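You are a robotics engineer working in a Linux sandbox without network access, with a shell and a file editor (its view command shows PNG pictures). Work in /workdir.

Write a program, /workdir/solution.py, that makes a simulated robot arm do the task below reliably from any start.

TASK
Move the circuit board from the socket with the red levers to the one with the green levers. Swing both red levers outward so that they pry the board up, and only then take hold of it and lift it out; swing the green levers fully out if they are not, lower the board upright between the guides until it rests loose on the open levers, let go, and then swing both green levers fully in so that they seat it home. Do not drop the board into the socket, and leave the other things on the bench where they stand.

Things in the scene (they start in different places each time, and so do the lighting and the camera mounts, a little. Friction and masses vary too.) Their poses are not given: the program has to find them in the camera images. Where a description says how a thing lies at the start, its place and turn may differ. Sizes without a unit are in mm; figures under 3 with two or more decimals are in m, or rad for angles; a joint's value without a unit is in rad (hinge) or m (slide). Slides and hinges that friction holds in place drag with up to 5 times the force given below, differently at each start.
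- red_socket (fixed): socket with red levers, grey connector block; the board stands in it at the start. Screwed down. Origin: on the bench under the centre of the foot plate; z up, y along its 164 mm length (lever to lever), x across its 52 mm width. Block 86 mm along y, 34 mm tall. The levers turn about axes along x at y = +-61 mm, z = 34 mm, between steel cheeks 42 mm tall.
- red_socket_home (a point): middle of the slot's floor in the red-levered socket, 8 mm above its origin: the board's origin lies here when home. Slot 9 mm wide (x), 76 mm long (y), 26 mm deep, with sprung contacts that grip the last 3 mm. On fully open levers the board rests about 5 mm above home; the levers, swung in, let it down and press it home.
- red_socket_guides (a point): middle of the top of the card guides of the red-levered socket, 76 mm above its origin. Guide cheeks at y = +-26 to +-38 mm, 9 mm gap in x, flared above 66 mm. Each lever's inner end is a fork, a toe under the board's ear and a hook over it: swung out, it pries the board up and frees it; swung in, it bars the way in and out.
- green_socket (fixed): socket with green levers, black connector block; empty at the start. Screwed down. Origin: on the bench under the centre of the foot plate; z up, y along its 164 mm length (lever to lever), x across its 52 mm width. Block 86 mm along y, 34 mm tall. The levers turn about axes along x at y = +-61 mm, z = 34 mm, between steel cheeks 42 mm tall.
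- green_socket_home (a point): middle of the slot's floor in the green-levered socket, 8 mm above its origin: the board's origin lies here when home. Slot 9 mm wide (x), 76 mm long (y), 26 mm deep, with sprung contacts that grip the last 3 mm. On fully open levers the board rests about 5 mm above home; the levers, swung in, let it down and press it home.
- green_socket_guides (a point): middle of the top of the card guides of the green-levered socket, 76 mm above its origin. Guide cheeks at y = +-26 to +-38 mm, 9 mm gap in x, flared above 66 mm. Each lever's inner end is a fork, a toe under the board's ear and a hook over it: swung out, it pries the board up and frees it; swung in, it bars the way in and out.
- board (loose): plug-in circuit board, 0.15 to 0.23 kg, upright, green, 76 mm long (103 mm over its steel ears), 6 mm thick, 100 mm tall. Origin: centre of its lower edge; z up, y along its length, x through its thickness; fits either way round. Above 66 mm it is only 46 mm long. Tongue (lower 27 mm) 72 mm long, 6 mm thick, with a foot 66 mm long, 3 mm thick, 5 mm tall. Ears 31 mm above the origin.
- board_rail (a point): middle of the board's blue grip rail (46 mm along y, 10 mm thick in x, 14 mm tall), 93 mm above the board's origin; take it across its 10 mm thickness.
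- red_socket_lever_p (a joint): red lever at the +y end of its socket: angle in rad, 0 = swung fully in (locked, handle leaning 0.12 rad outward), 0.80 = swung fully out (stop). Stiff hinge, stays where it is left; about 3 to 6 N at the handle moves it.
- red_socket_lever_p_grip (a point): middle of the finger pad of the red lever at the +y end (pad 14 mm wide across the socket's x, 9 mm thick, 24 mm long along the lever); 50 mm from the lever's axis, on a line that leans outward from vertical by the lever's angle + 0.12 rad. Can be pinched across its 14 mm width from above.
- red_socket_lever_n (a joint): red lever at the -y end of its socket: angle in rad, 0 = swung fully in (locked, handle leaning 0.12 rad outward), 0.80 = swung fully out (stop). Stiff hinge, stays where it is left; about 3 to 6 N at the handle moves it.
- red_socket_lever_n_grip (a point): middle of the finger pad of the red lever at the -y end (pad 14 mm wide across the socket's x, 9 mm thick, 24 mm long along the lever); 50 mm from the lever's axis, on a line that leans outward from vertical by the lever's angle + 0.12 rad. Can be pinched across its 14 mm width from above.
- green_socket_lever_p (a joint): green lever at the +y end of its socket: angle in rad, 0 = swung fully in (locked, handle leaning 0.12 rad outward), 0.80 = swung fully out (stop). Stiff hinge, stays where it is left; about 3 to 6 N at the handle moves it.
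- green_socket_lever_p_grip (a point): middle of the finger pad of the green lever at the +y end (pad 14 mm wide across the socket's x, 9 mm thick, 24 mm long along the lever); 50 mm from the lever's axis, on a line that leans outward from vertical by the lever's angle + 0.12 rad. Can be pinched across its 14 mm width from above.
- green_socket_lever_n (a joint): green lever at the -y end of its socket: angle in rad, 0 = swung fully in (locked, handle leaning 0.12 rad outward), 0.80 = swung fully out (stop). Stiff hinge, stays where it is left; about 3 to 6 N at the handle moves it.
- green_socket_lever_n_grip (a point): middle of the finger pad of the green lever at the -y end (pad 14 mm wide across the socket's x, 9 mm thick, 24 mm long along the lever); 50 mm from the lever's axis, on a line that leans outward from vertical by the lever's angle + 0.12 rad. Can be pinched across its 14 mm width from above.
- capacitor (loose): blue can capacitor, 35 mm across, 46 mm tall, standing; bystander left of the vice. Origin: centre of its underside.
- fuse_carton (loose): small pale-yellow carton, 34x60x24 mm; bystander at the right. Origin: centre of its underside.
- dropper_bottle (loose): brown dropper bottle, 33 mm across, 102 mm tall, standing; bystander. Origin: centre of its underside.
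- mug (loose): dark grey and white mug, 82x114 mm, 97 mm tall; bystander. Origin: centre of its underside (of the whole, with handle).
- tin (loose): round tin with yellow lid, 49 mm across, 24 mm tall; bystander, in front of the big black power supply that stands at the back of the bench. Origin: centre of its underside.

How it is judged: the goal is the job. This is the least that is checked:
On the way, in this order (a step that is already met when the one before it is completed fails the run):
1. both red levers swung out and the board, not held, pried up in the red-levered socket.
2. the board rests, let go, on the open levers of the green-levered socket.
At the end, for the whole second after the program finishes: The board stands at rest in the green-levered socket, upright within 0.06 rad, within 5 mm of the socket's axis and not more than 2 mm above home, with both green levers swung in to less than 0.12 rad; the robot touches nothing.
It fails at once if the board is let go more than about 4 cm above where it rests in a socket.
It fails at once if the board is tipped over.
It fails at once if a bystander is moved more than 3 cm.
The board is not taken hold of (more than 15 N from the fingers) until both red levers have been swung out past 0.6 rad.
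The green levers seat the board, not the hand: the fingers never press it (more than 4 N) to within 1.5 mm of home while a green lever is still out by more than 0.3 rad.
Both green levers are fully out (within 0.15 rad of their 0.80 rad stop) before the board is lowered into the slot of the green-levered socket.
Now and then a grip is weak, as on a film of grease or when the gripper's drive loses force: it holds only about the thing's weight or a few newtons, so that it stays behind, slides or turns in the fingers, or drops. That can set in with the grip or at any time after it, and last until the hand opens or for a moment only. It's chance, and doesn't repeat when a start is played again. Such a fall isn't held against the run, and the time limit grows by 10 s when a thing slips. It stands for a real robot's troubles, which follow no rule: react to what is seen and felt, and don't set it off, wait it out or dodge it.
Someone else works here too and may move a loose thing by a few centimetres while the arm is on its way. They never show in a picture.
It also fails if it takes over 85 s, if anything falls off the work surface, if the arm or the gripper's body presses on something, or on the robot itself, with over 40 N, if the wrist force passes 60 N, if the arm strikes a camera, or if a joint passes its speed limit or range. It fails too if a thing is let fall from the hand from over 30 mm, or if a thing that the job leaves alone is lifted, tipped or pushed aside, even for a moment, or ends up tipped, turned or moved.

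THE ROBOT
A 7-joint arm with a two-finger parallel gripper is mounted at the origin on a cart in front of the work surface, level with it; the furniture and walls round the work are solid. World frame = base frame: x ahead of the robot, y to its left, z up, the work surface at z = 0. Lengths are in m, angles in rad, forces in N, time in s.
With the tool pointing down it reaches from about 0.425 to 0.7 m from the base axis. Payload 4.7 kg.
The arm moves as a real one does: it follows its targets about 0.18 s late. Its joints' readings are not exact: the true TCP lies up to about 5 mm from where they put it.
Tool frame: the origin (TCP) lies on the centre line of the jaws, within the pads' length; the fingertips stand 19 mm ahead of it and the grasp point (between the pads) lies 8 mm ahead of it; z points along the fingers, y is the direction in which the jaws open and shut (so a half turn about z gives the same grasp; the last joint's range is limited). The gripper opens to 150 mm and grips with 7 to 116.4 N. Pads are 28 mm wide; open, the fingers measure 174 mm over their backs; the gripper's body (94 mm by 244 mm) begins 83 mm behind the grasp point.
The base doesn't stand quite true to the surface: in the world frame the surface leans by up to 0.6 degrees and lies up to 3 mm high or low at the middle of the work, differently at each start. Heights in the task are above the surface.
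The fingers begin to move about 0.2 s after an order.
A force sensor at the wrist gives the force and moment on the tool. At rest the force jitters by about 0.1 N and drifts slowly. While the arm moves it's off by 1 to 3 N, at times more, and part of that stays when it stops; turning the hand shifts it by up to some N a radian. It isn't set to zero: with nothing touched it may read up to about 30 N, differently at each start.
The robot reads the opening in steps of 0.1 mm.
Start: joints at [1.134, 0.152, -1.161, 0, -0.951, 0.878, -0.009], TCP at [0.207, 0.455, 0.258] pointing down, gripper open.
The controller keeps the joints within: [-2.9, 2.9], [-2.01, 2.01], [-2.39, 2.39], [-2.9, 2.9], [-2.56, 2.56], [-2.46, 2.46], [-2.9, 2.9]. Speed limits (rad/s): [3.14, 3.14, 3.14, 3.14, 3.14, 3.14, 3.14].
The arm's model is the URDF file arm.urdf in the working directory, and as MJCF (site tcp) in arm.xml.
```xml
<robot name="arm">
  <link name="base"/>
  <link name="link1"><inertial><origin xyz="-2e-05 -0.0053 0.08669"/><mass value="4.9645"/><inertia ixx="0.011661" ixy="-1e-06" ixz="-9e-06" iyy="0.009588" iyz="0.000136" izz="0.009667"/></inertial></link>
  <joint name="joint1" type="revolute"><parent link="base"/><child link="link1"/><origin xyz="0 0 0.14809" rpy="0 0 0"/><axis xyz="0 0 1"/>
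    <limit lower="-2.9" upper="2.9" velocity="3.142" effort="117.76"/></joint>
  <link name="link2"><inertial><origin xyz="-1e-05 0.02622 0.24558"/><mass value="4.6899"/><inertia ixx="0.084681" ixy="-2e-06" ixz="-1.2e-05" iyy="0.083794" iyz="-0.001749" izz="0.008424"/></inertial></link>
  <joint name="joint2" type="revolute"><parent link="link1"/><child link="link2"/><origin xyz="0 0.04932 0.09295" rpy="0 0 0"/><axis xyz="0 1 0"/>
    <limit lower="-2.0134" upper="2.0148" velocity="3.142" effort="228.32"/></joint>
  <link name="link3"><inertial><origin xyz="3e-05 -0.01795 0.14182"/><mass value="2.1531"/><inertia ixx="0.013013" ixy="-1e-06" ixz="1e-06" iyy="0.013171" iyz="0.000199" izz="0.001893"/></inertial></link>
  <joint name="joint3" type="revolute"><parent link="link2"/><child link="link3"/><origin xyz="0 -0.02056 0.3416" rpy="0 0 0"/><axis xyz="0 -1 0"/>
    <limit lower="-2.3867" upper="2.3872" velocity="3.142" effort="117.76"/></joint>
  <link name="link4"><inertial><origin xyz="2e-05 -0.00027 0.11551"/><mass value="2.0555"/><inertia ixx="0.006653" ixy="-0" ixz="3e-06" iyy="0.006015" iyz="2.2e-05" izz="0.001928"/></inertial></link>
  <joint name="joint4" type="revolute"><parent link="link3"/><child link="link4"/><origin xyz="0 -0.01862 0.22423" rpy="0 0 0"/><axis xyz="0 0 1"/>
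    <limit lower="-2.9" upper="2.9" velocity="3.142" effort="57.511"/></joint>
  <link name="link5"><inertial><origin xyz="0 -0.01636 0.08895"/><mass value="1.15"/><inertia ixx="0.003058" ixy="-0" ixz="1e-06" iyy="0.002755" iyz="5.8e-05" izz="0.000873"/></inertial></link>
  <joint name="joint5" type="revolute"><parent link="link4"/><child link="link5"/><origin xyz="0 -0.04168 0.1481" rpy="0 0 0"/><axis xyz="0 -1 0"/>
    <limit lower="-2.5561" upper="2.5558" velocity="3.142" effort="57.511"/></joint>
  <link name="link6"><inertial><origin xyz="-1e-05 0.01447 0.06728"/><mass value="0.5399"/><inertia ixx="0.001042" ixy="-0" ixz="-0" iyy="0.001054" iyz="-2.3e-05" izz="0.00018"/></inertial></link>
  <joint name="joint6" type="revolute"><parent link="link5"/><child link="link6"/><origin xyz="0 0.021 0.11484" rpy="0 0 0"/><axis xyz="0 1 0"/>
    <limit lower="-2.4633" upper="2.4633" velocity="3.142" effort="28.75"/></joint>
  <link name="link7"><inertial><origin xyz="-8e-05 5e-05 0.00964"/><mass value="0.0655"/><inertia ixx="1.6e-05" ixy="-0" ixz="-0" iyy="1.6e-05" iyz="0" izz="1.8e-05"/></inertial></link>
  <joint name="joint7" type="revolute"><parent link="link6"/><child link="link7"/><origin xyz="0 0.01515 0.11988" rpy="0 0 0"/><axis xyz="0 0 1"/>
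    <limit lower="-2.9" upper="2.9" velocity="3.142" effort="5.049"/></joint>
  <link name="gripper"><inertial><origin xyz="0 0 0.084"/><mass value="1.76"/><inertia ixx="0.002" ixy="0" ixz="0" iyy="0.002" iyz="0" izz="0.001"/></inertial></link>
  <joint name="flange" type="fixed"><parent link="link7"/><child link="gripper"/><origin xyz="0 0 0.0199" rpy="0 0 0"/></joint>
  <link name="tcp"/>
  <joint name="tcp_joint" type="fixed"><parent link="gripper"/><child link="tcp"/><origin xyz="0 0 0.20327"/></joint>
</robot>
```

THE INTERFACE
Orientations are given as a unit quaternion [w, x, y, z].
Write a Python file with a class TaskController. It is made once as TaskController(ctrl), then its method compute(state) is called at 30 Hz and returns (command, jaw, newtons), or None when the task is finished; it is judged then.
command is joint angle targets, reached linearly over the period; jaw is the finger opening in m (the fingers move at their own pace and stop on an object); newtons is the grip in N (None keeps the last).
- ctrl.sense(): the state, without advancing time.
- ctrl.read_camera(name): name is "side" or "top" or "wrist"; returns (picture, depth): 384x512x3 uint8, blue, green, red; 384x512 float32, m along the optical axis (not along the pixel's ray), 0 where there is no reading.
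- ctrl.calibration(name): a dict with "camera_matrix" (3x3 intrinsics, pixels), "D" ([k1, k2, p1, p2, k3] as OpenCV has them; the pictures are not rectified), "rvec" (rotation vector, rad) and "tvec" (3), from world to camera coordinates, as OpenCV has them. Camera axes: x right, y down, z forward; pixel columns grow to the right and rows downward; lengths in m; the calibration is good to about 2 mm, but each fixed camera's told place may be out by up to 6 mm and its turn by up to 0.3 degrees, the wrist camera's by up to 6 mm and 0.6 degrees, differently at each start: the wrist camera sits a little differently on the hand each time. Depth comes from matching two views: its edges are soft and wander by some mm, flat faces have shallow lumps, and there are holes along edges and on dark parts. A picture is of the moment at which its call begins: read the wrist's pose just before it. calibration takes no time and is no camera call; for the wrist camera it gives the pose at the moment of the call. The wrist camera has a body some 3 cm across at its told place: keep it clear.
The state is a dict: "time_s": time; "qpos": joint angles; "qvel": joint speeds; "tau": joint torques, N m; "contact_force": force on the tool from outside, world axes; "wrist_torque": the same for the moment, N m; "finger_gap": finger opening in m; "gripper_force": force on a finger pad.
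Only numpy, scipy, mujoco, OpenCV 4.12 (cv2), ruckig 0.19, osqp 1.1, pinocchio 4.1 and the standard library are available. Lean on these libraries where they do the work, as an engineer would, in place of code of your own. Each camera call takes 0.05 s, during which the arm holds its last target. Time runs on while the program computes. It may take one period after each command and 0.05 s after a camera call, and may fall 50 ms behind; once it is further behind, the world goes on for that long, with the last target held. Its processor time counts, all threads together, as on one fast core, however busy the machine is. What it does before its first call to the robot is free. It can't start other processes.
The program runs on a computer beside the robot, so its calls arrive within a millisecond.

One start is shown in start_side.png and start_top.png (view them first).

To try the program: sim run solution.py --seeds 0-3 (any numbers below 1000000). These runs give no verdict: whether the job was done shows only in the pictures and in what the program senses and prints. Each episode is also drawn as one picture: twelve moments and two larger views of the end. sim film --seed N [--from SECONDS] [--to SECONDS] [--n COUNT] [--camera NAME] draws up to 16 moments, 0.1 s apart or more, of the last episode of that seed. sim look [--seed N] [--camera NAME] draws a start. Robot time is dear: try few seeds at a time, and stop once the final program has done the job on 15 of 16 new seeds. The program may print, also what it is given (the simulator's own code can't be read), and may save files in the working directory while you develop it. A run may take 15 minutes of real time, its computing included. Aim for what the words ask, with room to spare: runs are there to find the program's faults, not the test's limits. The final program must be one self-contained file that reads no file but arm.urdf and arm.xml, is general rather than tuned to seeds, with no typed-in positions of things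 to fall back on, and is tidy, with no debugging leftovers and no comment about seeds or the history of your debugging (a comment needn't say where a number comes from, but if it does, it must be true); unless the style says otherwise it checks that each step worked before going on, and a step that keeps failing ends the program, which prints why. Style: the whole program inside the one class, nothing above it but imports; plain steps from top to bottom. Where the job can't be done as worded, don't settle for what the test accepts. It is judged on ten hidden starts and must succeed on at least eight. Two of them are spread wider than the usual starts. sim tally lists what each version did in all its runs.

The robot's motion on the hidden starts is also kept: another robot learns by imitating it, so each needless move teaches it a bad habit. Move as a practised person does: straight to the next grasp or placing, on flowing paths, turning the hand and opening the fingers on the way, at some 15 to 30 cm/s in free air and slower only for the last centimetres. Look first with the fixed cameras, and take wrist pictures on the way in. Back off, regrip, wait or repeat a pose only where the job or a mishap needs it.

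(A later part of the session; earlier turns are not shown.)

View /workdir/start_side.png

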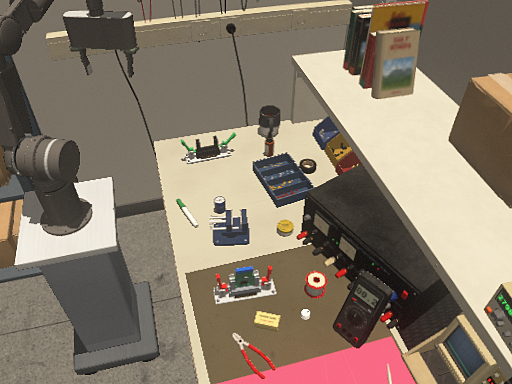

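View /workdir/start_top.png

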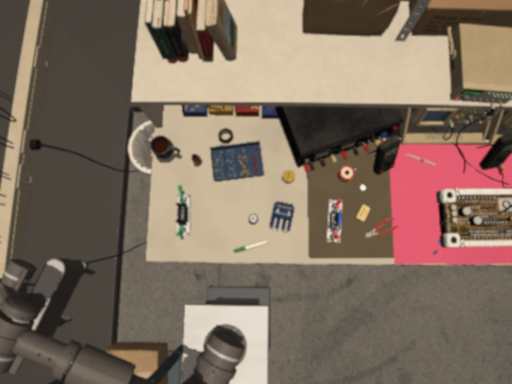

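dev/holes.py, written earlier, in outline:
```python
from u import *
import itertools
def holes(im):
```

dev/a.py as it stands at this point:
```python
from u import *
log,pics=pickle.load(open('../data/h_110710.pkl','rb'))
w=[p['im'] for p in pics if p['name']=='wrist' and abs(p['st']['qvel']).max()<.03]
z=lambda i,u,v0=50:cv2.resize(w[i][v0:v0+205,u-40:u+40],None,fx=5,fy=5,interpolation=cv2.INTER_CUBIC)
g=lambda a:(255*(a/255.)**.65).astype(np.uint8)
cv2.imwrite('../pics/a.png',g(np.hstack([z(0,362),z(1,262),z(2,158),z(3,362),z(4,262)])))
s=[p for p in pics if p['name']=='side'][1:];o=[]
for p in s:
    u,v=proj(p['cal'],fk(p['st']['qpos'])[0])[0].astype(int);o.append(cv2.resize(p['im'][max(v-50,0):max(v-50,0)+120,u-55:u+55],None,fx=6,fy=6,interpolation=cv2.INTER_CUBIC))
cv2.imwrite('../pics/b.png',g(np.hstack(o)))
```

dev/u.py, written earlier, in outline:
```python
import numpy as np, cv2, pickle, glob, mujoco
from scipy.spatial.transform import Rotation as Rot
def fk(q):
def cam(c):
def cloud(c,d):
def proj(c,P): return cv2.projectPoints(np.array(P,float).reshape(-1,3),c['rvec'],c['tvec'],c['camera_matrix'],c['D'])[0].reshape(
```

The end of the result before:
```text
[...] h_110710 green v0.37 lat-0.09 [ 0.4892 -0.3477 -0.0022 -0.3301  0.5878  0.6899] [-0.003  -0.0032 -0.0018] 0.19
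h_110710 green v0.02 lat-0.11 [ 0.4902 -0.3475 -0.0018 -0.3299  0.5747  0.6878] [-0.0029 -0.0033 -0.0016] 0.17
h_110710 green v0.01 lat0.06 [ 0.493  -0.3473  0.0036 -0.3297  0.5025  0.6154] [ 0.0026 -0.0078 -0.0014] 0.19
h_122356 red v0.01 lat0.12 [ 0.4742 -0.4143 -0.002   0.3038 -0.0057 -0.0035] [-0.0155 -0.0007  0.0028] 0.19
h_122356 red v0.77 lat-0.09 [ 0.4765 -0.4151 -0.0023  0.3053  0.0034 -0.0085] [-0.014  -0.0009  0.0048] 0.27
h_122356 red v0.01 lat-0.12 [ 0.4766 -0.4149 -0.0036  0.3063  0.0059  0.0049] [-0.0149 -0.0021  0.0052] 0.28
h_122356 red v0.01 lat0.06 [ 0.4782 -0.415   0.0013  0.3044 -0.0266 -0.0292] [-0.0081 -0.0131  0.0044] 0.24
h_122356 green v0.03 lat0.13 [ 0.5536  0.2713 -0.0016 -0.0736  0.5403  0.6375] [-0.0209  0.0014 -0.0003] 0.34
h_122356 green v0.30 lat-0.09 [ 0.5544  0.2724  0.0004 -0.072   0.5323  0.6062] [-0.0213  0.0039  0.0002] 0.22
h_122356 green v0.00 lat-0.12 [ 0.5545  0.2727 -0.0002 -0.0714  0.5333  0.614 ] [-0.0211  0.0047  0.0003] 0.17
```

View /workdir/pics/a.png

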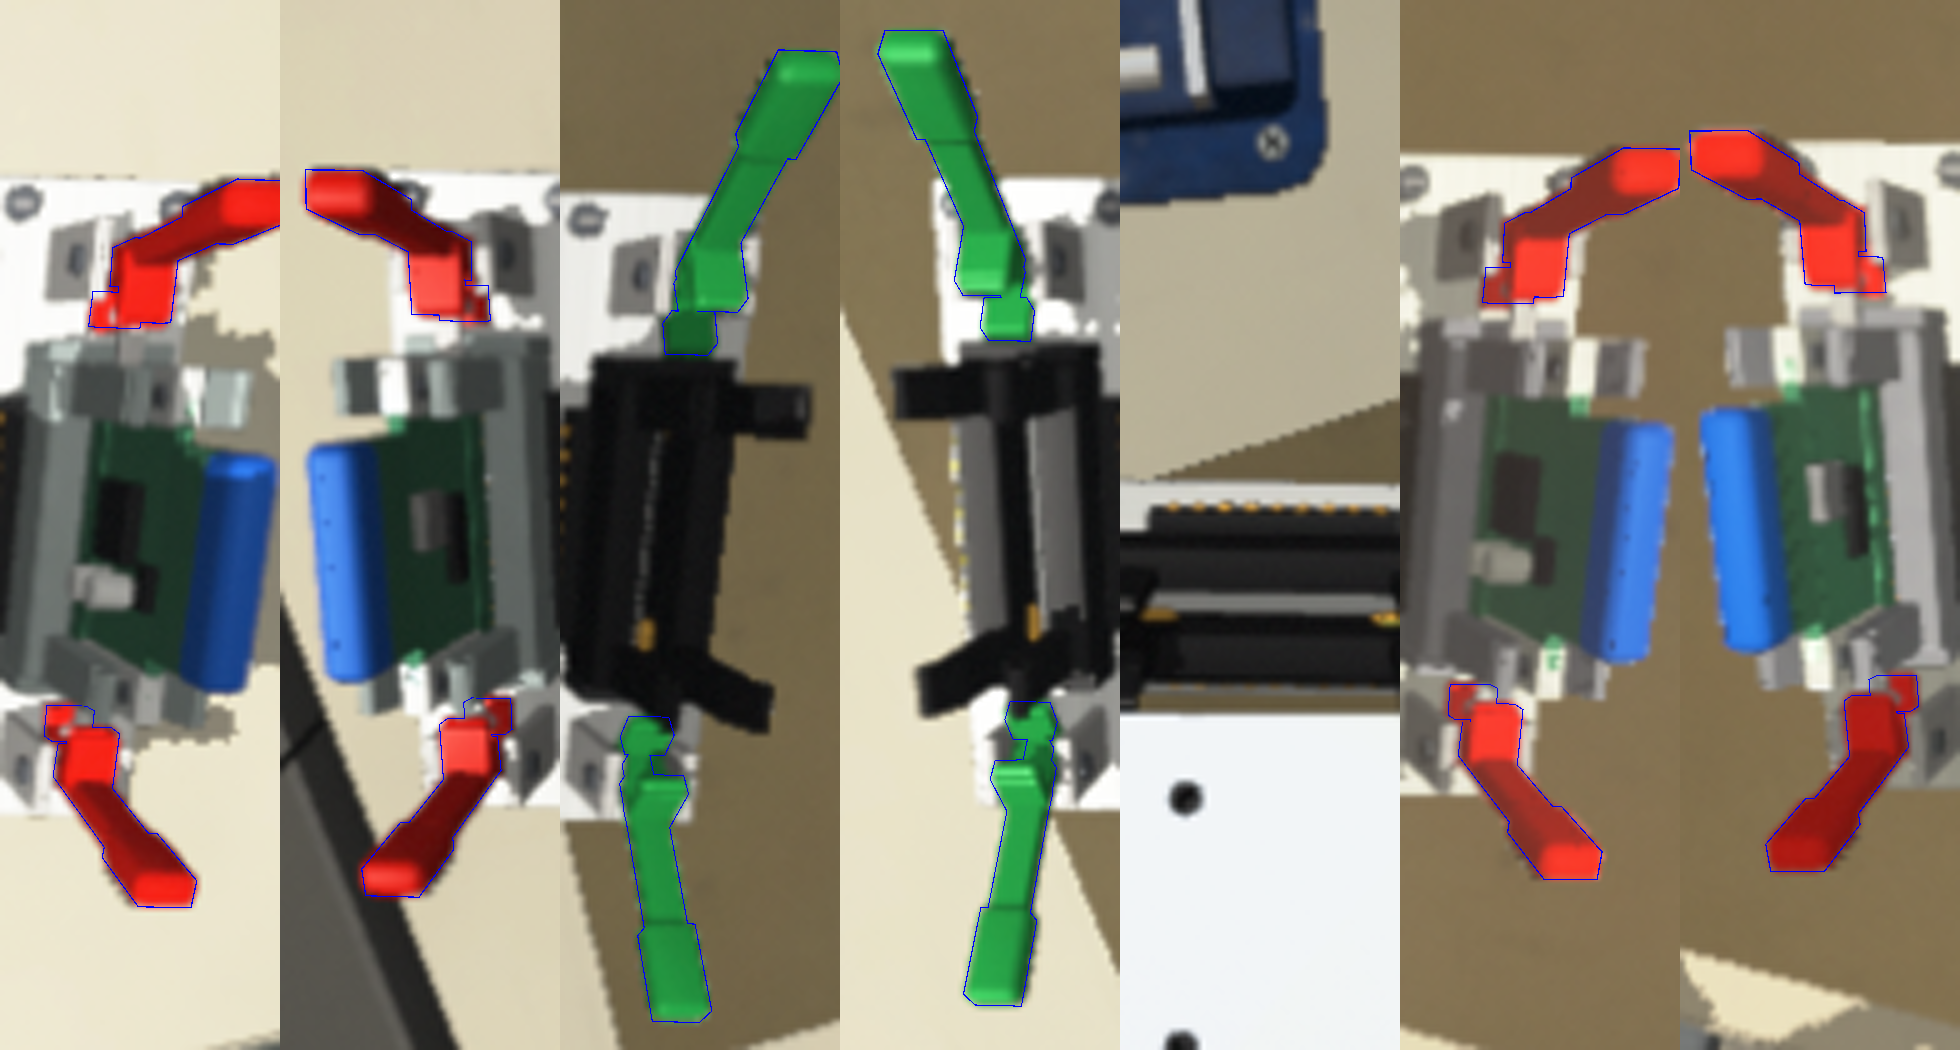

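```bash
cd /workdir/dev; cat > a.py <<'E'
from holes import *
from scipy.optimize import least_squares
HP=np.array([[-8.42,2.25,89.44],[7.58,2.25,89.44],[-8.42,18.03,86.82],[7.58,18.03,86.82]])*1e-3
log,pics=pickle.load(open('../data/h_110710.pkl','rb'))
for p in pics:
    if p['name']=='wrist':
        o,R=fk(p['st']['qpos']);pc,Rc=cam(p['cal']);pc=R.T@(pc-o);Rc=R.T@Rc;print(abs(p['st']['qvel']).max().round(2),pc*1e3,Rot.from_matrix(Rc).as_rotvec())
acc=[]
for f in sorted(glob.glob('../data/looks/wrist*')):
    im=cv2.imread(f);h=holes(im)
    if h is None: continue
    n=cv2.undistortPoints(h.reshape(-1,1,2),K,DD).reshape(4,2)
    t=least_squares(lambda t:((HP-t)[:,:2]/(HP-t)[:,2:]-n).ravel()*277,np.zeros(3)).x
    o=[]
    for y in(.075,-.075):
        X,Z=np.meshgrid(np.arange(-300,300)/1e4,np.arange(-500,500)/1e4);P=(np.stack([X,X*0+y,Z],-1)-pc)@Rc-t
        n=P[...,:2]/P[...,2:];n=n*(1+DD[0]*(n**2).sum(-1,keepdims=True))*K[0,0]+K[:2,2]
        o.append(cv2.remap(im,n.astype(np.float32),None,cv2.INTER_CUBIC))
    acc.append(np.hstack(o))
m=np.clip(np.mean(acc,0)*1.4,0,255).astype(np.uint8)
for o in(0,600):cv2.rectangle(m,(o+160,200),(o+440,690),(0,0,255))
cv2.imwrite('../pics/a.png',m)
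# depth of pad faces
for f in glob.glob('../data/g_*'):
    c,im,d=pickle.load(open(f,'rb'))['wrist'];n=cv2.undistortPoints(holes(im).reshape(-1,1,2),K,DD).reshape(4,2)
    t=least_squares(lambda t:((HP-t)[:,:2]/(HP-t)[:,2:]-n).ravel()*277,np.zeros(3)).x
    o,R=cam(c);P=((cloud(c,d)-o)@R+t)@Rc.T+pc;P=P[(abs(P[...,0])<.009)&(abs(P[...,2]+.005)<.012)]
    print(np.median(P[P[:,1]>0,1]),np.median(P[P[:,1]<0,1]))
E
python3 a.py
```

View /workdir/pics/a.png

```text
0.04 [ -83.0856   -1.405  -184.2033] [-0.2088  0.2081 -1.5602]
0.01 [ -83.0852   -1.4037 -184.2007] [-0.2088  0.2081 -1.5602]
0.01 [ -83.086    -1.4041 -184.2004] [-0.2088  0.2081 -1.5602]
0.06 [ -83.0859   -1.4048 -184.199 ] [-0.2088  0.2081 -1.5602]
0.37 [ -83.0866   -1.4034 -184.2026] [-0.2088  0.2081 -1.5602]
0.31 [ -83.0853   -1.4052 -184.2014] [-0.2088  0.2081 -1.5602]
0.01 [ -83.0846   -1.4043 -184.201 ] [-0.2088  0.2081 -1.5602]
0.01 [ -83.0842   -1.4042 -184.2018] [-0.2088  0.2081 -1.5602]
0.01 [ -83.086    -1.4035 -184.202 ] [-0.2088  0.2081 -1.5602]
0.06 [ -83.0868   -1.4028 -184.2021] [-0.2088  0.2081 -1.5602]
0.36 [ -83.0862   -1.4032 -184.1993] [-0.2088  0.2081 -1.5602]
0.37 [ -83.086    -1.4064 -184.2024] [-0.2088  0.2081 -1.5602]
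0.02 [ -83.0855   -1.4049 -184.197 ] [-0.2088  0.2081 -1.5602]
0.01 [ -83.0864   -1.4041 -184.2017] [-0.2088  0.2081 -1.5602]
5
0.07472335472783108 -0.07625231111352937
0.07457123882286562 -0.07566821321114894
0.07425336470313339 -0.07612309041907925
0.0743666901760246 -0.07667739648186858
0.07499850669044024 -0.07535640296644328
0.07409021655556891 -0.0757245590118597
```

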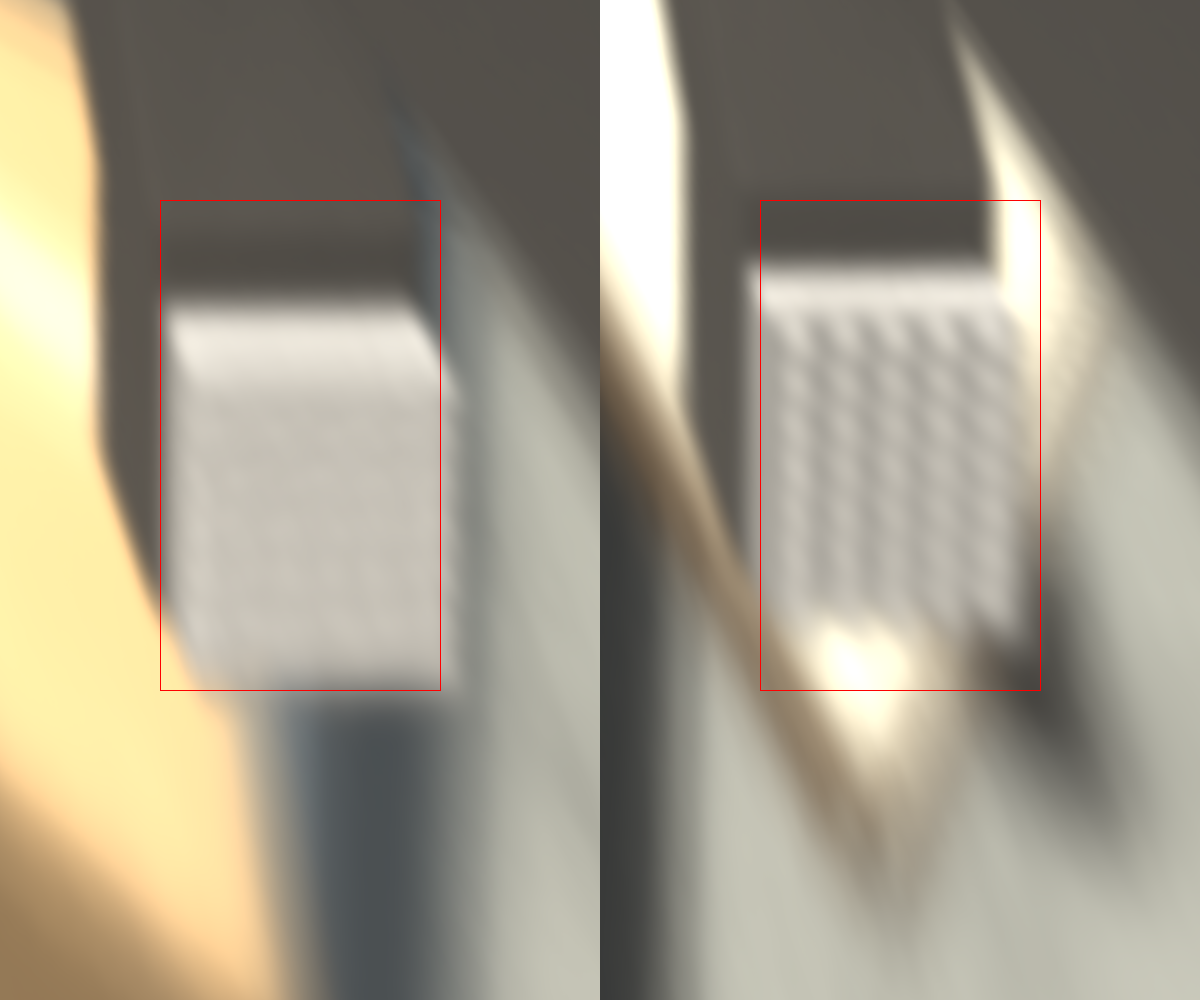

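```bash
cd /workdir; python3 - <<'E'
import numpy as np
from scipy.spatial.transform import Rotation as R
HP=np.array([[-8.42,2.25,89.44],[7.58,2.25,89.44],[-8.42,18.03,86.82],[7.58,18.03,86.82]])-[.8,0,0]
print(R.from_rotvec([-0.2088,0.2081,-1.5602]).apply(HP)+[-83.0856,-1.405,-184.2])
E
cat > solution.py <<'E'
import itertools
from types import SimpleNamespace

import cv2
import mujoco
import numpy as np
import ruckig
from scipy.optimize import least_squares
from scipy.spatial.transform import Rotation


class TaskController:
    """Moves the circuit board from the red-levered socket to the green-levered one.

    The job is a generator that yields once per control period. A pose is
    [x, y, z, yaw, pitch, roll]; with all angles zero the hand points down and its
    camera is on the far side. In this file a socket's frame has x along its length
    (away from the robot), y across it and z up; its far end is +1, its near end -1.
    """

    PERIOD = 1 / 30
    FAST, NEAR, CREEP = 0.28, 0.10, 0.015
    TRIES = 3
    HAND_DOWN = np.diag([-1.0, 1.0, -1.0])
    # Screw holes of the bracket on the hand that the wrist camera sees, tool frame.
    HAND_HOLES = 1e-3 * np.array([[-57.45, 7.85, -98.5], [-57.45, -8.15, -98.5],
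                                  [-42.9, 7.85, -105.15], [-42.9, -8.15, -105.15]])

    PIVOT_X, PIVOT_Z, LEAN, OUT, PAD_RADIUS = 0.061, 0.034, 0.12, 0.80, 0.050
    PAD_WIDTH, RAIL_WIDTH, OPEN = 0.014, 0.010, 0.034
    # A lever as boxes (pad, stem, hook, hub, toe): centre along the handle and outward
    # of it; half sizes along, outward and across; edge rounding; extra turn.
    LEVER_BOXES = np.array([[50.0, 0.0, 11.5, 4.2, 6.5, 3.2, 0.0],
                            [20.9, -0.4, 21.2, 2.1, 4.4, 0.0, 0.0],
                            [9.3, -7.7, 2.7, 7.5, 5.2, 0.0, -0.12],
                            [-0.7, -0.6, 6.5, 4.3, 2.0, 0.0, 0.0],
                            [-7.6, -10.1, 2.9, 4.0, 5.0, 0.0, -0.17]]) * ([1e-3] * 6 + [1])
    RAIL_HOME, RAIL_LOOSE = 0.101, 0.106
    GRIP_DEPTH = 0.004
    CARRY_Z = 0.21

    class Failure(Exception):
        """A step has kept failing."""

    def __init__(self, ctrl):
        self.ctrl = ctrl
        self.model = mujoco.MjModel.from_xml_path("arm.xml")
        self.data = mujoco.MjData(self.model)
        cv2.setNumThreads(1)
        self.state = ctrl.sense()
        self.joints = np.array(self.state["qpos"])
        self.goal = self.hand_pose()
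        self.legs = []
        self.jaw, self.newtons = self.OPEN, 30.0
        self.forces = []
        self.zero = np.zeros(6)
        self.mount = np.zeros(4)
        self.job = self.run()

    def compute(self, state):
        self.state = state
        self.forces = self.forces[-5:] + [np.r_[state["contact_force"], state["wrist_torque"]]]
        try:
            next(self.job)
        except StopIteration:
            return None
        except self.Failure as reason:
            print(f"Stopped: {reason}")
            return None
        for leg in self.legs:
            leg.time += self.PERIOD
        self.legs = [leg for leg in self.legs if leg.time < leg.profile.duration]
        self.joints = self.solve_joints(self.target())
        return self.joints, self.jaw, self.newtons

    # ---------------------------------------------------------------- the job

    def run(self):
        views = [self.picture("top"), self.picture("side")]
        red, green = (self.find_socket(views, colour) for colour in ("red", "green"))
        self.calibrate_wrist_camera()
        yield from self.look_in_passing(green, self.above_lever(green, -1))
        for end in (-1, 1):
            yield from self.swing(green, end, self.OUT, 0.125)
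        yield from self.look_in_passing(green, self.view_pose(red))
        yield from self.look_in_passing(red, self.above_lever(red, 1))
        for end in (1, -1):
            yield from self.swing(red, end, self.OUT, 0.15)
        yield from self.move(self.at(red, 0, 0, 0.15), self.FAST, 0.03)
        self.picture("wrist")
        yield from self.arrive(0.005)
        yield from self.move(self.at(red, 0, 0, self.RAIL_LOOSE + self.GRIP_DEPTH), self.NEAR)
        self.picture("side")
        self.picture("wrist")
        yield from self.grip(self.RAIL_WIDTH, 50)
        self.picture("wrist")
        yield from self.move(self.at(red, 0, 0, 0.13), 0.04, 0.002)
        yield from self.move(self.at(red, 0, 0, self.CARRY_Z), 0.15, 0.02)
        yield from self.move(self.at(green, 0, 0, self.CARRY_Z), self.FAST, 0.3)
        self.picture("wrist")
        self.picture("side")
        yield from self.arrive(0.005)
        yield from self.move(self.at(green, 0, 0, 0.18), self.NEAR, 0.002)
        self.picture("wrist")
        self.picture("side")
        self.tare()
        self.line(self.at(green, 0, 0, 0.105), 0.025)
        while self.legs and self.force()[2] < 6:
            yield
        self.halt()
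        self.picture("wrist")
        yield from self.release()
        yield from self.move(self.at(green, 0, 0, 0.15), self.FAST, 0.01)
        for end in (1, -1):
            yield from self.swing(green, end, 0.0, 0.15)
        yield from self.move(self.view_pose(green), self.FAST)
        yield from self.measure_socket(green)

    def swing(self, socket, end, angle, clear_z):
        """Pinch a lever's pad, lead it round to its stop, let go and rise clear."""
        start = socket.angle[end]
        way = np.sign(angle - start)
        yield from self.move(self.above_lever(socket, end, clear_z), self.FAST, 0.02)
        yield from self.move(self.on_lever(socket, end, start), 0.15)
        held = yield from self.grip(self.PAD_WIDTH, 25)
        slow_from = start + way * max(way * (angle - start) - 0.08, 0.001)
        self.arc(socket, end, start, slow_from, 0.05)
        self.mark('arc')
        while self.remaining() > 0.001 and np.linalg.norm(self.force()) < 40:
            yield
        self.arc(socket, end, slow_from, angle + way * 0.10, self.CREEP)
        self.mark('creep')
        while self.legs and np.linalg.norm(self.force()) < 35:
            yield
        self.halt()
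        socket.angle[end] = angle
        yield from self.release()
        yield from self.move(self.above_lever(socket, end, clear_z), self.FAST, 0.02)

    # ---------------------------------------------------------------- places

    def at(self, socket, along, across, up):
        """The pose square to a socket at a point of its frame."""
        return np.r_[socket.pose[:3] + self.turn(socket.pose) @ [along, across, up], socket.pose[3:]]

    def lever_point(self, end, angle, radius):
        lean = angle + self.LEAN
        along = end * (self.PIVOT_X + radius * np.sin(lean))
        return np.stack(np.broadcast_arrays(along, 0.0, self.PIVOT_Z + radius * np.cos(lean)), -1)

    def on_lever(self, socket, end, angle):
        return self.at(socket, *(self.lever_point(end, angle, self.PAD_RADIUS) + [0, 0, 0.008]))

    def above_lever(self, socket, end, height=0.15):
        return self.at(socket, self.lever_point(end, socket.angle[end], self.PAD_RADIUS)[0], 0, height)

    def view_pose(self, socket):
        """Where, on the hand's side of a socket, the wrist camera sees both levers."""
        across = (self.goal[:3] - socket.pose[:3]) @ self.turn(socket.pose)[:, 1]
        return self.at(socket, -0.055, np.copysign(0.105, across), 0.195)

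    # ---------------------------------------------------------------- seeing

    def picture(self, name):
        calibration = self.ctrl.calibration(name)
        image, depth = self.ctrl.read_camera(name)
        turn = Rotation.from_rotvec(np.ravel(calibration["rvec"])).as_matrix().T
        origin = -turn @ np.ravel(calibration["tvec"])
        if name == "wrist":
            origin = origin + turn @ self.mount[:3]
            turn = turn @ Rotation.from_euler("z", self.mount[3]).as_matrix()
        return SimpleNamespace(image=image, depth=depth, origin=origin, turn=turn,
                               matrix=calibration["camera_matrix"], distortion=calibration["D"])

    @staticmethod
    def rays(view, pixels):
        """World directions through pixels, of unit length along the optical axis."""
        if not len(pixels):
            return np.zeros((0, 3))
        flat = cv2.undistortPoints(np.array(pixels, float).reshape(-1, 1, 2), view.matrix, view.distortion)
        return np.c_[flat.reshape(-1, 2), np.ones(len(flat))] @ view.turn.T

    @staticmethod
    def sample(view, layer, points):
        """A per-pixel layer's values where world points appear."""
        local = (points.reshape(-1, 3) - view.origin) @ view.turn
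        pixels = cv2.projectPoints(local, np.zeros(3), np.zeros(3), view.matrix, view.distortion)[0]
        column, row = np.clip(np.rint(pixels[:, 0]), 0, np.array(layer.shape[::-1]) - 1).astype(int).T
        return layer[row, column].reshape(points.shape[:-1])

    @staticmethod
    def tint(view, colour):
        """How strongly each pixel has a colour; 1 on the outline of a part of that colour."""
        blue, green, red = cv2.split(view.image.astype(np.float32))
        if colour == "red":
            pink = 3 * np.maximum(blue - green, 0)
            return (red - np.maximum(green, blue) - pink) / (red + 25) / 0.42
        if colour == "green":
            return (green - np.maximum(red, blue)) / (green + 25) / 0.24
        return (blue - np.maximum(red, green)) / (blue + 25) / 0.26

    def outline(self, view, colour):
        """Rays through the sub-pixel outlines of everything of a colour."""
        level = self.tint(view, colour) - 1
        pixels = []
        for step, a, b in (((0, 1), level[:-1], level[1:]), ((1, 0), level[:, :-1], level[:, 1:])):
            row, column = np.nonzero(a * b < 0)
            share = a[row, column] / (a[row, column] - b[row, column])
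            pixels.append(np.c_[column, row] + np.outer(share, step))
        return self.rays(view, np.vstack(pixels))

    @staticmethod
    def miss(origin, rays, boxes):
        """By how many mm each ray passes the nearest box; negative where it goes through."""
        centre, axes, half, rounding = map(np.array, zip(*boxes))
        d = axes @ rays.T
        p = axes @ (origin - centre)[..., None]
        h = (half - rounding[:, None])[..., None]
        i, j = [1, 2, 0], [2, 0, 1]
        di, dj = d[:, i], d[:, j]
        apart = abs(p[:, i] * dj - p[:, j] * di) - h[:, i] * abs(dj) - h[:, j] * abs(di)
        return 1e3 * ((apart / np.sqrt(di * di + dj * dj + 1e-12)).max(1) - rounding[:, None]).min(0)

    def lever_boxes(self, end, angle):
        def axes(lean):
            sin, cos = np.sin(lean), np.cos(lean)
            return np.array([[end * sin, 0, cos], [end * cos, 0, -sin], [0, 1, 0]])

        lean = angle + self.LEAN
        centres = self.LEVER_BOXES[:, :2] @ axes(lean)[:2] + [end * self.PIVOT_X, 0, self.PIVOT_Z]
        return [(centre, axes(lean + box[6]), box[2:5], box[5])
                for centre, box in zip(centres, self.LEVER_BOXES)]

    def find_socket(self, views, colour):
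        """Find a socket roughly: the pair of coloured spots that looks like levers in both fixed views."""
        top = views[0]
        tints = [self.tint(view, colour) for view in views]
        _, _, stats, centres = cv2.connectedComponentsWithStats((tints[0] > 0.75).astype(np.uint8))
        area = stats[:, cv2.CC_STAT_AREA]
        rays = self.rays(top, centres[(area > 2) & (area < 200)])
        spots = top.origin + rays * (0.06 - top.origin[2]) / rays[:, 2:]
        spots = sorted((spot for spot in spots if np.hypot(*spot[:2]) < 0.85), key=lambda spot: spot[0])
        layers = [cv2.GaussianBlur(np.clip(tint - 0.3, 0, 1), (0, 0), 1.5) for tint in tints]

        angles = np.linspace(0, self.OUT, 6)
        handles = self.lever_point(np.array([1, -1])[:, None, None], angles[:, None],
                                   np.array([0.010, 0.030, 0.045, 0.057, 0.085]))
        weights = np.array([1, 1, 1, 1, -2]) / 4
        shifts = np.array(list(itertools.product(np.linspace(-0.018, 0.018, 7), (-0.006, 0, 0.006), [0])))
        best, socket = 0.12, None
        for near, far in itertools.combinations(spots, 2):
            if not 0.10 < np.linalg.norm(far - near) < 0.21:
                continue
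            pose = np.r_[(near + far)[:2] / 2, 0, np.arctan2(far[1] - near[1], far[0] - near[0]), 0, 0]
            points = pose[:3] + (shifts[:, None, None, None] + handles) @ self.turn(pose).T
            seen = [np.maximum(self.sample(view, layer, points) @ weights, 0)
                    for view, layer in zip(views, layers)]
            match = np.sqrt(seen[0] * seen[1])
            scores = match.max(2).min(1)
            pick = scores.argmax()
            if scores[pick] > best:
                best = scores[pick]
                pose[:3] += self.turn(pose) @ shifts[pick]
                socket = SimpleNamespace(colour=colour, pose=pose,
                                         angle=dict(zip((1, -1), angles[match[pick].argmax(1)])))
        if socket is None:
            raise self.Failure(f"the fixed cameras show no socket with {colour} levers")
        return socket

    def calibrate_wrist_camera(self):
        """Find how the wrist camera is shifted and rolled on the hand from the bracket's holes."""
        view = self.picture("wrist")
        grey = cv2.cvtColor(view.image[150:290, 190:320], cv2.COLOR_BGR2GRAY)
        grey = cv2.divide(grey, cv2.morphologyEx(grey, cv2.MORPH_CLOSE, np.ones((13, 13))), scale=255)
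        options = cv2.SimpleBlobDetector_Params()
        options.minThreshold, options.maxThreshold, options.thresholdStep = 130, 200, 15
        options.minArea, options.maxArea = 100, 600
        options.minInertiaRatio, options.minConvexity = 0.4, 0.85
        blobs = cv2.SimpleBlobDetector_create(options).detect(
            cv2.resize(grey, None, fx=3, fy=3, interpolation=cv2.INTER_CUBIC))
        spots = (self.rays(view, [(np.array(blob.pt) - 1) / 3 + [190, 150] for blob in blobs]) @ view.turn)[:, :2]
        position, turn = self.kinematics(self.ctrl.sense()["qpos"])
        holes = (position + self.HAND_HOLES @ turn.T - view.origin) @ view.turn

        def errors(mount):
            local = (holes - mount[:3]) @ Rotation.from_euler("z", mount[3]).as_matrix()
            offsets = (local[:, :2] / local[:, 2:])[:, None] - spots
            return view.matrix[0, 0] * offsets[range(4), np.linalg.norm(offsets, axis=2).argmin(1)].ravel()

        fit = least_squares(errors, np.zeros(4), loss="cauchy", x_scale=1e-3)
        self.mount = fit.x

    def bench_plane(self, view, near):
        """The bench's slopes along world x and y, and its height, round a point."""
        row, column = np.mgrid[2:260:6, 2:512:6].reshape(2, -1)
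        points = view.origin + self.rays(view, np.c_[column, row]) * view.depth[row, column, None]
        basis = np.c_[points[:, :2] - near[:2], np.ones(len(points))]
        close = np.hypot(basis[:, 0], basis[:, 1]) < 0.22
        plane = np.zeros(3)
        for band in (0.016, 0.006, 0.003, 0.002):
            flat = close & (abs(basis @ plane - points[:, 2]) < band)
            plane = np.linalg.lstsq(basis[flat], points[flat, 2], rcond=None)[0]
        return plane

    def measure_socket(self, socket):
        """Fit a socket's pose and lever angles to a wrist picture; tell whether both levers were seen."""
        view = self.picture("wrist")
        slope_x, slope_y, height = self.bench_plane(view, socket.pose)
        rays = self.outline(view, socket.colour)
        sin, cos = np.sin(socket.pose[3]), np.cos(socket.pose[3])
        tilt = [-slope_x * cos - slope_y * sin, slope_y * cos - slope_x * sin]

        def pose(x):
            return np.array([x[0], x[1], height, x[2], *tilt])

        def errors(x, rays, shrink=0.0):
            turn = self.turn(pose(x))
            boxes = self.lever_boxes(1, x[3]) + self.lever_boxes(-1, x[4])
            return self.miss((view.origin - pose(x)[:3]) @ turn, rays @ turn, boxes) + shrink

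        x = np.r_[socket.pose[[0, 1, 3]], socket.angle[1], socket.angle[-1]]
        for gate, stride, shrink, scale in ((22, 4, 4.0, 8.0), (8, 3, 0.0, 1.5), (3, 1, 0.0, 0.5)):
            used = rays[errors(x, rays) < gate][::stride]
            if len(used) < 20:
                return False
            x = least_squares(errors, x, args=(used, shrink), loss="cauchy", f_scale=scale,
                              x_scale=[1e-3, 1e-3, 0.01, 0.02, 0.02], ftol=1e-3, max_nfev=10).x
            yield
        turn = self.turn(pose(x))
        for end, angle in ((1, x[3]), (-1, x[4])):
            pad = self.lever_boxes(end, angle)[:1]
            if np.sum(abs(self.miss((view.origin - pose(x)[:3]) @ turn, used @ turn, pad)) < 0.8) < 25:
                return False
        socket.pose, socket.angle = pose(x), {1: x[3], -1: x[4]}
        return True

    def look_in_passing(self, socket, onward):
        """Measure a socket while passing its view pose on the way to another pose."""
        spot = self.view_pose(socket)
        yield from self.move(spot, self.FAST, 0.04)
        self.line(onward, self.FAST)
        last = np.inf
        while 0.02 < (distance := np.linalg.norm((self.hand_pose() - spot)[:3])) < last + 1e-4:
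            last = distance
            yield
        return (yield from self.measure_socket(socket))

    # ---------------------------------------------------------------- feeling and gripping

    def tare(self):
        self.zero = np.mean(self.forces, axis=0)

    def force(self):
        return (np.mean(self.forces[-2:], axis=0) - self.zero)[:3]

    def grip(self, width, newtons):
        """Shut the fingers; tell whether they have stopped on something of that width."""
        self.jaw, self.newtons = 0.0, newtons
        gaps = []
        for _ in range(45):
            gaps.append(self.state["finger_gap"])
            if gaps[-1] > width + 0.008:
                self.tare()
            elif len(gaps) > 3 and gaps[-3] - gaps[-1] < 0.0003:
                break
            yield
        return abs(gaps[-1] - width) < 0.0025

    def release(self):
        self.jaw = self.OPEN
        for _ in range(45):
            if self.state["finger_gap"] > self.PAD_WIDTH + 0.004:
                return
            yield
        raise self.Failure("the fingers do not open")

    # ---------------------------------------------------------------- moving

    def follow(self, path, length, speed):
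        """Start along path(0..1). Legs add up, so one begun before the last has ended rounds the corner."""
        length = max(length, 1e-4)
        request = ruckig.InputParameter(1)
        request.current_position, request.target_position = [0.0], [1.0]
        request.max_velocity = [speed / length]
        request.max_acceleration = [0.7 / length]
        request.max_jerk = [5.0 / length]
        profile = ruckig.Trajectory(1)
        ruckig.Ruckig(1).calculate(request, profile)
        self.legs.append(SimpleNamespace(path=path, end=path(1.0), profile=profile, time=0.0))
        self.goal = self.goal + path(1.0) - path(0.0)

    def line(self, pose, speed):
        step = pose - self.goal
        self.follow(lambda s: s * step, max(np.linalg.norm(step[:3]), 0.2 * np.linalg.norm(step[3:])), speed)

    def arc(self, socket, end, start, stop, speed):
        self.follow(lambda s: self.on_lever(socket, end, start + s * (stop - start)),
                    abs(stop - start) * self.PAD_RADIUS, speed)

    def move(self, pose, speed, blend=0.0):
        self.line(pose, speed)
        yield from self.arrive(blend)

    def arrive(self, blend=0.0):
        while self.legs and self.remaining() >= blend:
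            yield

    def halt(self):
        self.goal, self.legs = self.target(), []

    def target(self):
        return self.goal + sum(leg.path(leg.profile.at_time(leg.time)[0][0]) - leg.end for leg in self.legs)

    def remaining(self):
        return np.linalg.norm((self.goal - self.target())[:3])

    @staticmethod
    def turn(pose):
        return Rotation.from_euler("ZYX", pose[3:]).as_matrix()

    def kinematics(self, joints):
        self.data.qpos[:] = joints
        mujoco.mj_kinematics(self.model, self.data)
        mujoco.mj_comPos(self.model, self.data)
        tcp = self.data.site("tcp")
        return tcp.xpos.copy(), tcp.xmat.reshape(3, 3).copy()

    def hand_pose(self):
        position, turn = self.kinematics(self.state["qpos"])
        return np.r_[position, Rotation.from_matrix(turn @ self.HAND_DOWN).as_euler("ZYX")]

    def solve_joints(self, pose):
        """Inverse kinematics; the spare freedom shares the bend between the two elbow joints."""
        wanted = self.turn(pose) @ self.HAND_DOWN
        joints = self.joints.copy()
        jacobian = np.zeros((7, 7))
        jacobian[6, [2, 4]] = -0.82, 1.0
        for _ in range(3):
            position, turn = self.kinematics(joints)
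            mujoco.mj_jacSite(self.model, self.data, jacobian[:3], jacobian[3:6], self.model.site("tcp").id)
            error = np.r_[pose[:3] - position, Rotation.from_matrix(wanted @ turn.T).as_rotvec(),
                          -jacobian[6] @ joints]
            joints += np.linalg.solve(jacobian.T @ jacobian + 1e-4 * np.eye(7), jacobian.T @ error)
        step = joints - self.joints
        step /= max(1.0, abs(step).max() / (2.0 * self.PERIOD))
        low, high = self.model.jnt_range.T
        return np.clip(self.joints + step, low + 0.03, high - 0.03)
E
cat > dev/wrap.py <<'E'

import pickle, time, inspect
np.set_printoptions(precision=4,suppress=True,linewidth=170,legacy='1.25')
Base=TaskController
class TaskController(Base):
    def __init__(s,c):
        s.log=[];s.pics=[];s.marks=[];s.socks={};super().__init__(c)
    def mark(s,*a,show=False):
        s.marks.append((s.state['time_s'],)+a)
        if show: print('%.2f'%s.state['time_s'],*a)
    def picture(s,n):
        st=s.ctrl.sense();v=super().picture(n);s.pics.append(dict(vars(v),name=n,st=st,depth=v.depth.copy()));return v
    def find_socket(s,v,c):
        r=super().find_socket(v,c);s.socks[c]=r;s.mark('coarse',c,r.pose[[0,1,3]],np.array(list(r.angle.values())),show=VERB);return r
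    def compute(s,st):
        t=time.process_time()
        try: r=super().compute(st)
        except Exception:
            import traceback;print(traceback.format_exc());r=None
        s.log.append(dict(st,pose=s.target(),zero=s.zero,cpu=time.process_time()-t,jaw=s.jaw))
        if r is None or st['time_s']>84 or np.linalg.norm(s.force())>57:
            name='r_%06d'%int(abs(s.pics[0]['origin'][0])*1e6);print(name,'mount',s.mount,'' if r is None else 'CUT BY WRAPPER')
            pickle.dump((s.log,s.pics,s.marks,{k:vars(v) for k,v in s.socks.items()}),open('/workdir/data/%s.pkl'%name,'wb'));return None
        return r
def _wrap(n):
    f=getattr(Base,n)
    def g(s,*a,**k):
        d=[getattr(x,'colour',x) for x in a if not isinstance(x,np.ndarray) and not callable(x)];s.mark(n,*d)
        r=yield from f(s,*a,**k)
        e=[a[0].pose.copy(),np.array(list(a[0].angle.values()))] if n=='measure_socket' else []
        s.mark('/'+n,*d,'->',r,*e,show=(n not in('grip','release') and (VERB or n not in ('swing',))) or r is False or r is np.False_);return r
    def h(s,*a,**k):
        r=f(s,*a,**k);s.mark(n,'->',r,show=True);return r
    setattr(TaskController,n,g if inspect.isgeneratorfunction(f) else h)
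for n in('measure_socket','swing','grip','release','lift_out','lower_in','locate_rail','board_in_hand'):
    if hasattr(Base,n):_wrap(n)
E
cat > dev/go.sh <<'E'
cd /workdir; (cat solution.py; echo "VERB=${VERB:-1}"; cat dev/wrap.py $2) > dev/logged.py; sim run dev/logged.py --seeds $1
E
cd dev; cat > a.py <<'E'
from u import *
import sys,time;sys.path.insert(0,'..')
from solution import *
import os;os.chdir('..')
for f in sorted(glob.glob('data/g_*')):
    d=pickle.load(open(f,'rb'))
    c=SimpleNamespace(sense=lambda:d['st'],calibration=lambda n:d[n][0],read_camera=lambda n:d[n][1:])
    T=TaskController(c);t=time.time();v=[T.picture('top'),T.picture('side')]
    print(T.find_socket(v,'red'),T.find_socket(v,'green'));T.calibrate_wrist_camera();print(T.mount,time.time()-t)
E
python3 a.py
```

```text
[[ -57.44573399    7.86165487  -98.4893771 ]
 [ -57.43648017   -8.13834135  -98.48343645]
 [ -42.90655655    7.86758741 -105.15909104]
 [ -42.89730272   -8.13240881 -105.15315039]]
namespace(colour='red', pose=array([ 0.6752, -0.3675,  0.    ,  1.4421,  0.    ,  0.    ]), angle={1: np.float64(0.0), -1: np.float64(0.8)}) namespace(colour='green', pose=array([ 0.4986, -0.3453,  0.    , -0.3123,  0.    ,  0.    ]), angle={1: np.float64(0.48), -1: np.float64(0.64)})
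[-0.0015 -0.0038 -0.0001 -0.0072] 0.04820060729980469
namespace(colour='red', pose=array([ 0.4936,  0.1473,  0.    , -0.3317,  0.    ,  0.    ]), angle={1: np.float64(0.0), -1: np.float64(0.0)}) namespace(colour='green', pose=array([ 0.4964, -0.3398,  0.    ,  0.1498,  0.    ,  0.    ]), angle={1: np.float64(0.48), -1: np.float64(0.48)})
[-0.0028 -0.0034  0.0012  0.0061] 0.03870081901550293
namespace(colour='red', pose=array([ 0.5776,  0.2321,  0.    , -0.2997,  0.    ,  0.    ]), angle={1: np.float64(0.0), -1: np.float64(0.0)}) namespace(colour='green', pose=array([ 0.4897, -0.3962,  0.    , -0.2448,  0.    ,  0.    ]), angle={1: np.float64(0.16), -1: np.float64(0.64)})
[-0.0006  0.0026 -0.0039  0.0055] 0.024914979934692383
namespace(colour='red', pose=array([ 0.4815, -0.4271,  0.    , -0.2083,  0.    ,  0.    ]), angle={1: np.float64(0.0), -1: np.float64(0.0)}) namespace(colour='green', pose=array([ 0.5858,  0.2419,  0.    , -0.3242,  0.    ,  0.    ]), angle={1: np.float64(0.16), -1: np.float64(0.32)})
[-0.0022  0.005   0.0004 -0.0047] 0.04517817497253418
namespace(colour='red', pose=array([ 0.458 , -0.3693,  0.    ,  0.0523,  0.    ,  0.    ]), angle={1: np.float64(0.0), -1: np.float64(0.0)}) namespace(colour='green', pose=array([ 0.5741,  0.176 ,  0.    , -0.2281,  0.    ,  0.    ]), angle={1: np.float64(0.32), -1: np.float64(0.64)})
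[-0.0011  0.0001  0.0041  0.0019] 0.042830467224121094
namespace(colour='red', pose=array([ 0.4794, -0.4138,  0.    ,  0.3128,  0.    ,  0.    ]), angle={1: np.float64(0.16), -1: np.float64(0.0)}) namespace(colour='green', pose=array([ 0.5546,  0.2859,  0.    , -0.0599,  0.    ,  0.    ]), angle={1: np.float64(0.8), -1: np.float64(0.64)})
[ 0.0034 -0.0023  0.0004  0.0035] 0.04509782791137695
```

```bash
cd /workdir; python3 - <<'E'
s=open('solution.py').read()
s=s.replace('''        top = views[0]
        tints = [self.tint(view, colour) for view in views]
''','''        top, side = views
        tints = [self.tint(top, colour), self.tint(side, colour), self.tint(side, "blue")]
''')
s=s.replace('''            scores = match.max(2).min(1)
''','''            scores = match.max(2).min(1)
            if colour == "red":
                rail = pose[:3] + shifts @ self.turn(pose).T + [0, 0, self.RAIL_HOME]
                scores *= self.sample(side, layers[2], rail) > 0.1
''')
s=s.replace("best, socket = 0.12, None","best, socket = 0.05, None")
open('solution.py','w').write(s)
E
sed 's/            pick = scores.argmax()/            pick = scores.argmax()\n            if scores[pick]>.01: print("   ",colour,scores[pick].round(2),pose[[0,1,3]])/' solution.py > /tmp/solution.py; cd dev; sed "s#insert(0,'..')#insert(0,'/tmp')#" a.py > b.py; python3 b.py | grep '^  '; bash go.sh 2
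```

```text
    red 0.33 [ 0.4809  0.2596 -0.3552]
    red 0.3 [ 0.4857  0.2508 -0.2402]
    green 0.62 [ 0.4986 -0.3453 -0.3123]
    red 0.33 [ 0.4993  0.1453 -0.3317]
    green 0.6 [ 0.5024 -0.3389  0.1498]
    red 0.38 [ 0.5758  0.2263 -0.2997]
    red 0.02 [ 0.6     0.1892 -0.5952]
    green 0.62 [ 0.4781 -0.3933 -0.2448]
    green 0.04 [ 0.6422 -0.4067  0.036 ]
    red 0.46 [ 0.477  -0.4219 -0.1336]
    red 0.5 [ 0.4874 -0.4283 -0.2083]
    green 0.41 [ 0.5858  0.2419 -0.3242]
    red 0.49 [ 0.458  -0.3693  0.0523]
    green 0.46 [ 0.5683  0.1774 -0.2281]
    red 0.47 [ 0.4776 -0.4081  0.3128]
    green 0.41 [ 0.5542  0.2799 -0.0599]
seed 2: ran (42.83 s)
  peaks (forces smoothed over 0.04 s; joint_speed as a share of its limit): {'wrist_N': 37.2, 'joint_speed': 0.29}
  printed:
    0.00 coarse red [ 0.4809  0.2596 -0.3552] [0. 0.]
    0.00 coarse green [ 0.4988 -0.3454 -0.313 ] [0.48 0.64]
    3.40 /measure_socket green -> True [ 0.4866 -0.3467 -0.0034 -0.3237  0.0049 -0.0031] [0.5559 0.6639]
    6.43 /swing green -1 0.8 0.125 -> None
    10.17 /swing green 1 0.8 0.125 -> None
    11.48 /measure_socket green -> True [ 0.4868 -0.3455 -0.003  -0.3226  0.0056 -0.0029] [0.7951 0.7753]
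    13.17 /measure_socket red -> True [ 0.4724  0.2496 -0.0013 -0.2965  0.0106  0.0023] [0.0075 0.0031]
    17.13 /swing red 1 0.8 0.15 -> None
    21.53 /swing red -1 0.8 0.15 -> None
    36.08 /swing green 1 0.0 0.15 -> None
    40.42 /swing green -1 0.0 0.15 -> None
    41.53 /measure_socket green -> True [ 0.4868 -0.346  -0.0032 -0.3213  0.0056 -0.0033] [0.257  0.3866]
    r_318973 mount [-0.0015 -0.0039 -0.0003 -0.0073] 
seed 2 drawn, picture: /workdir/pics/film_9_2.png
1 run
```

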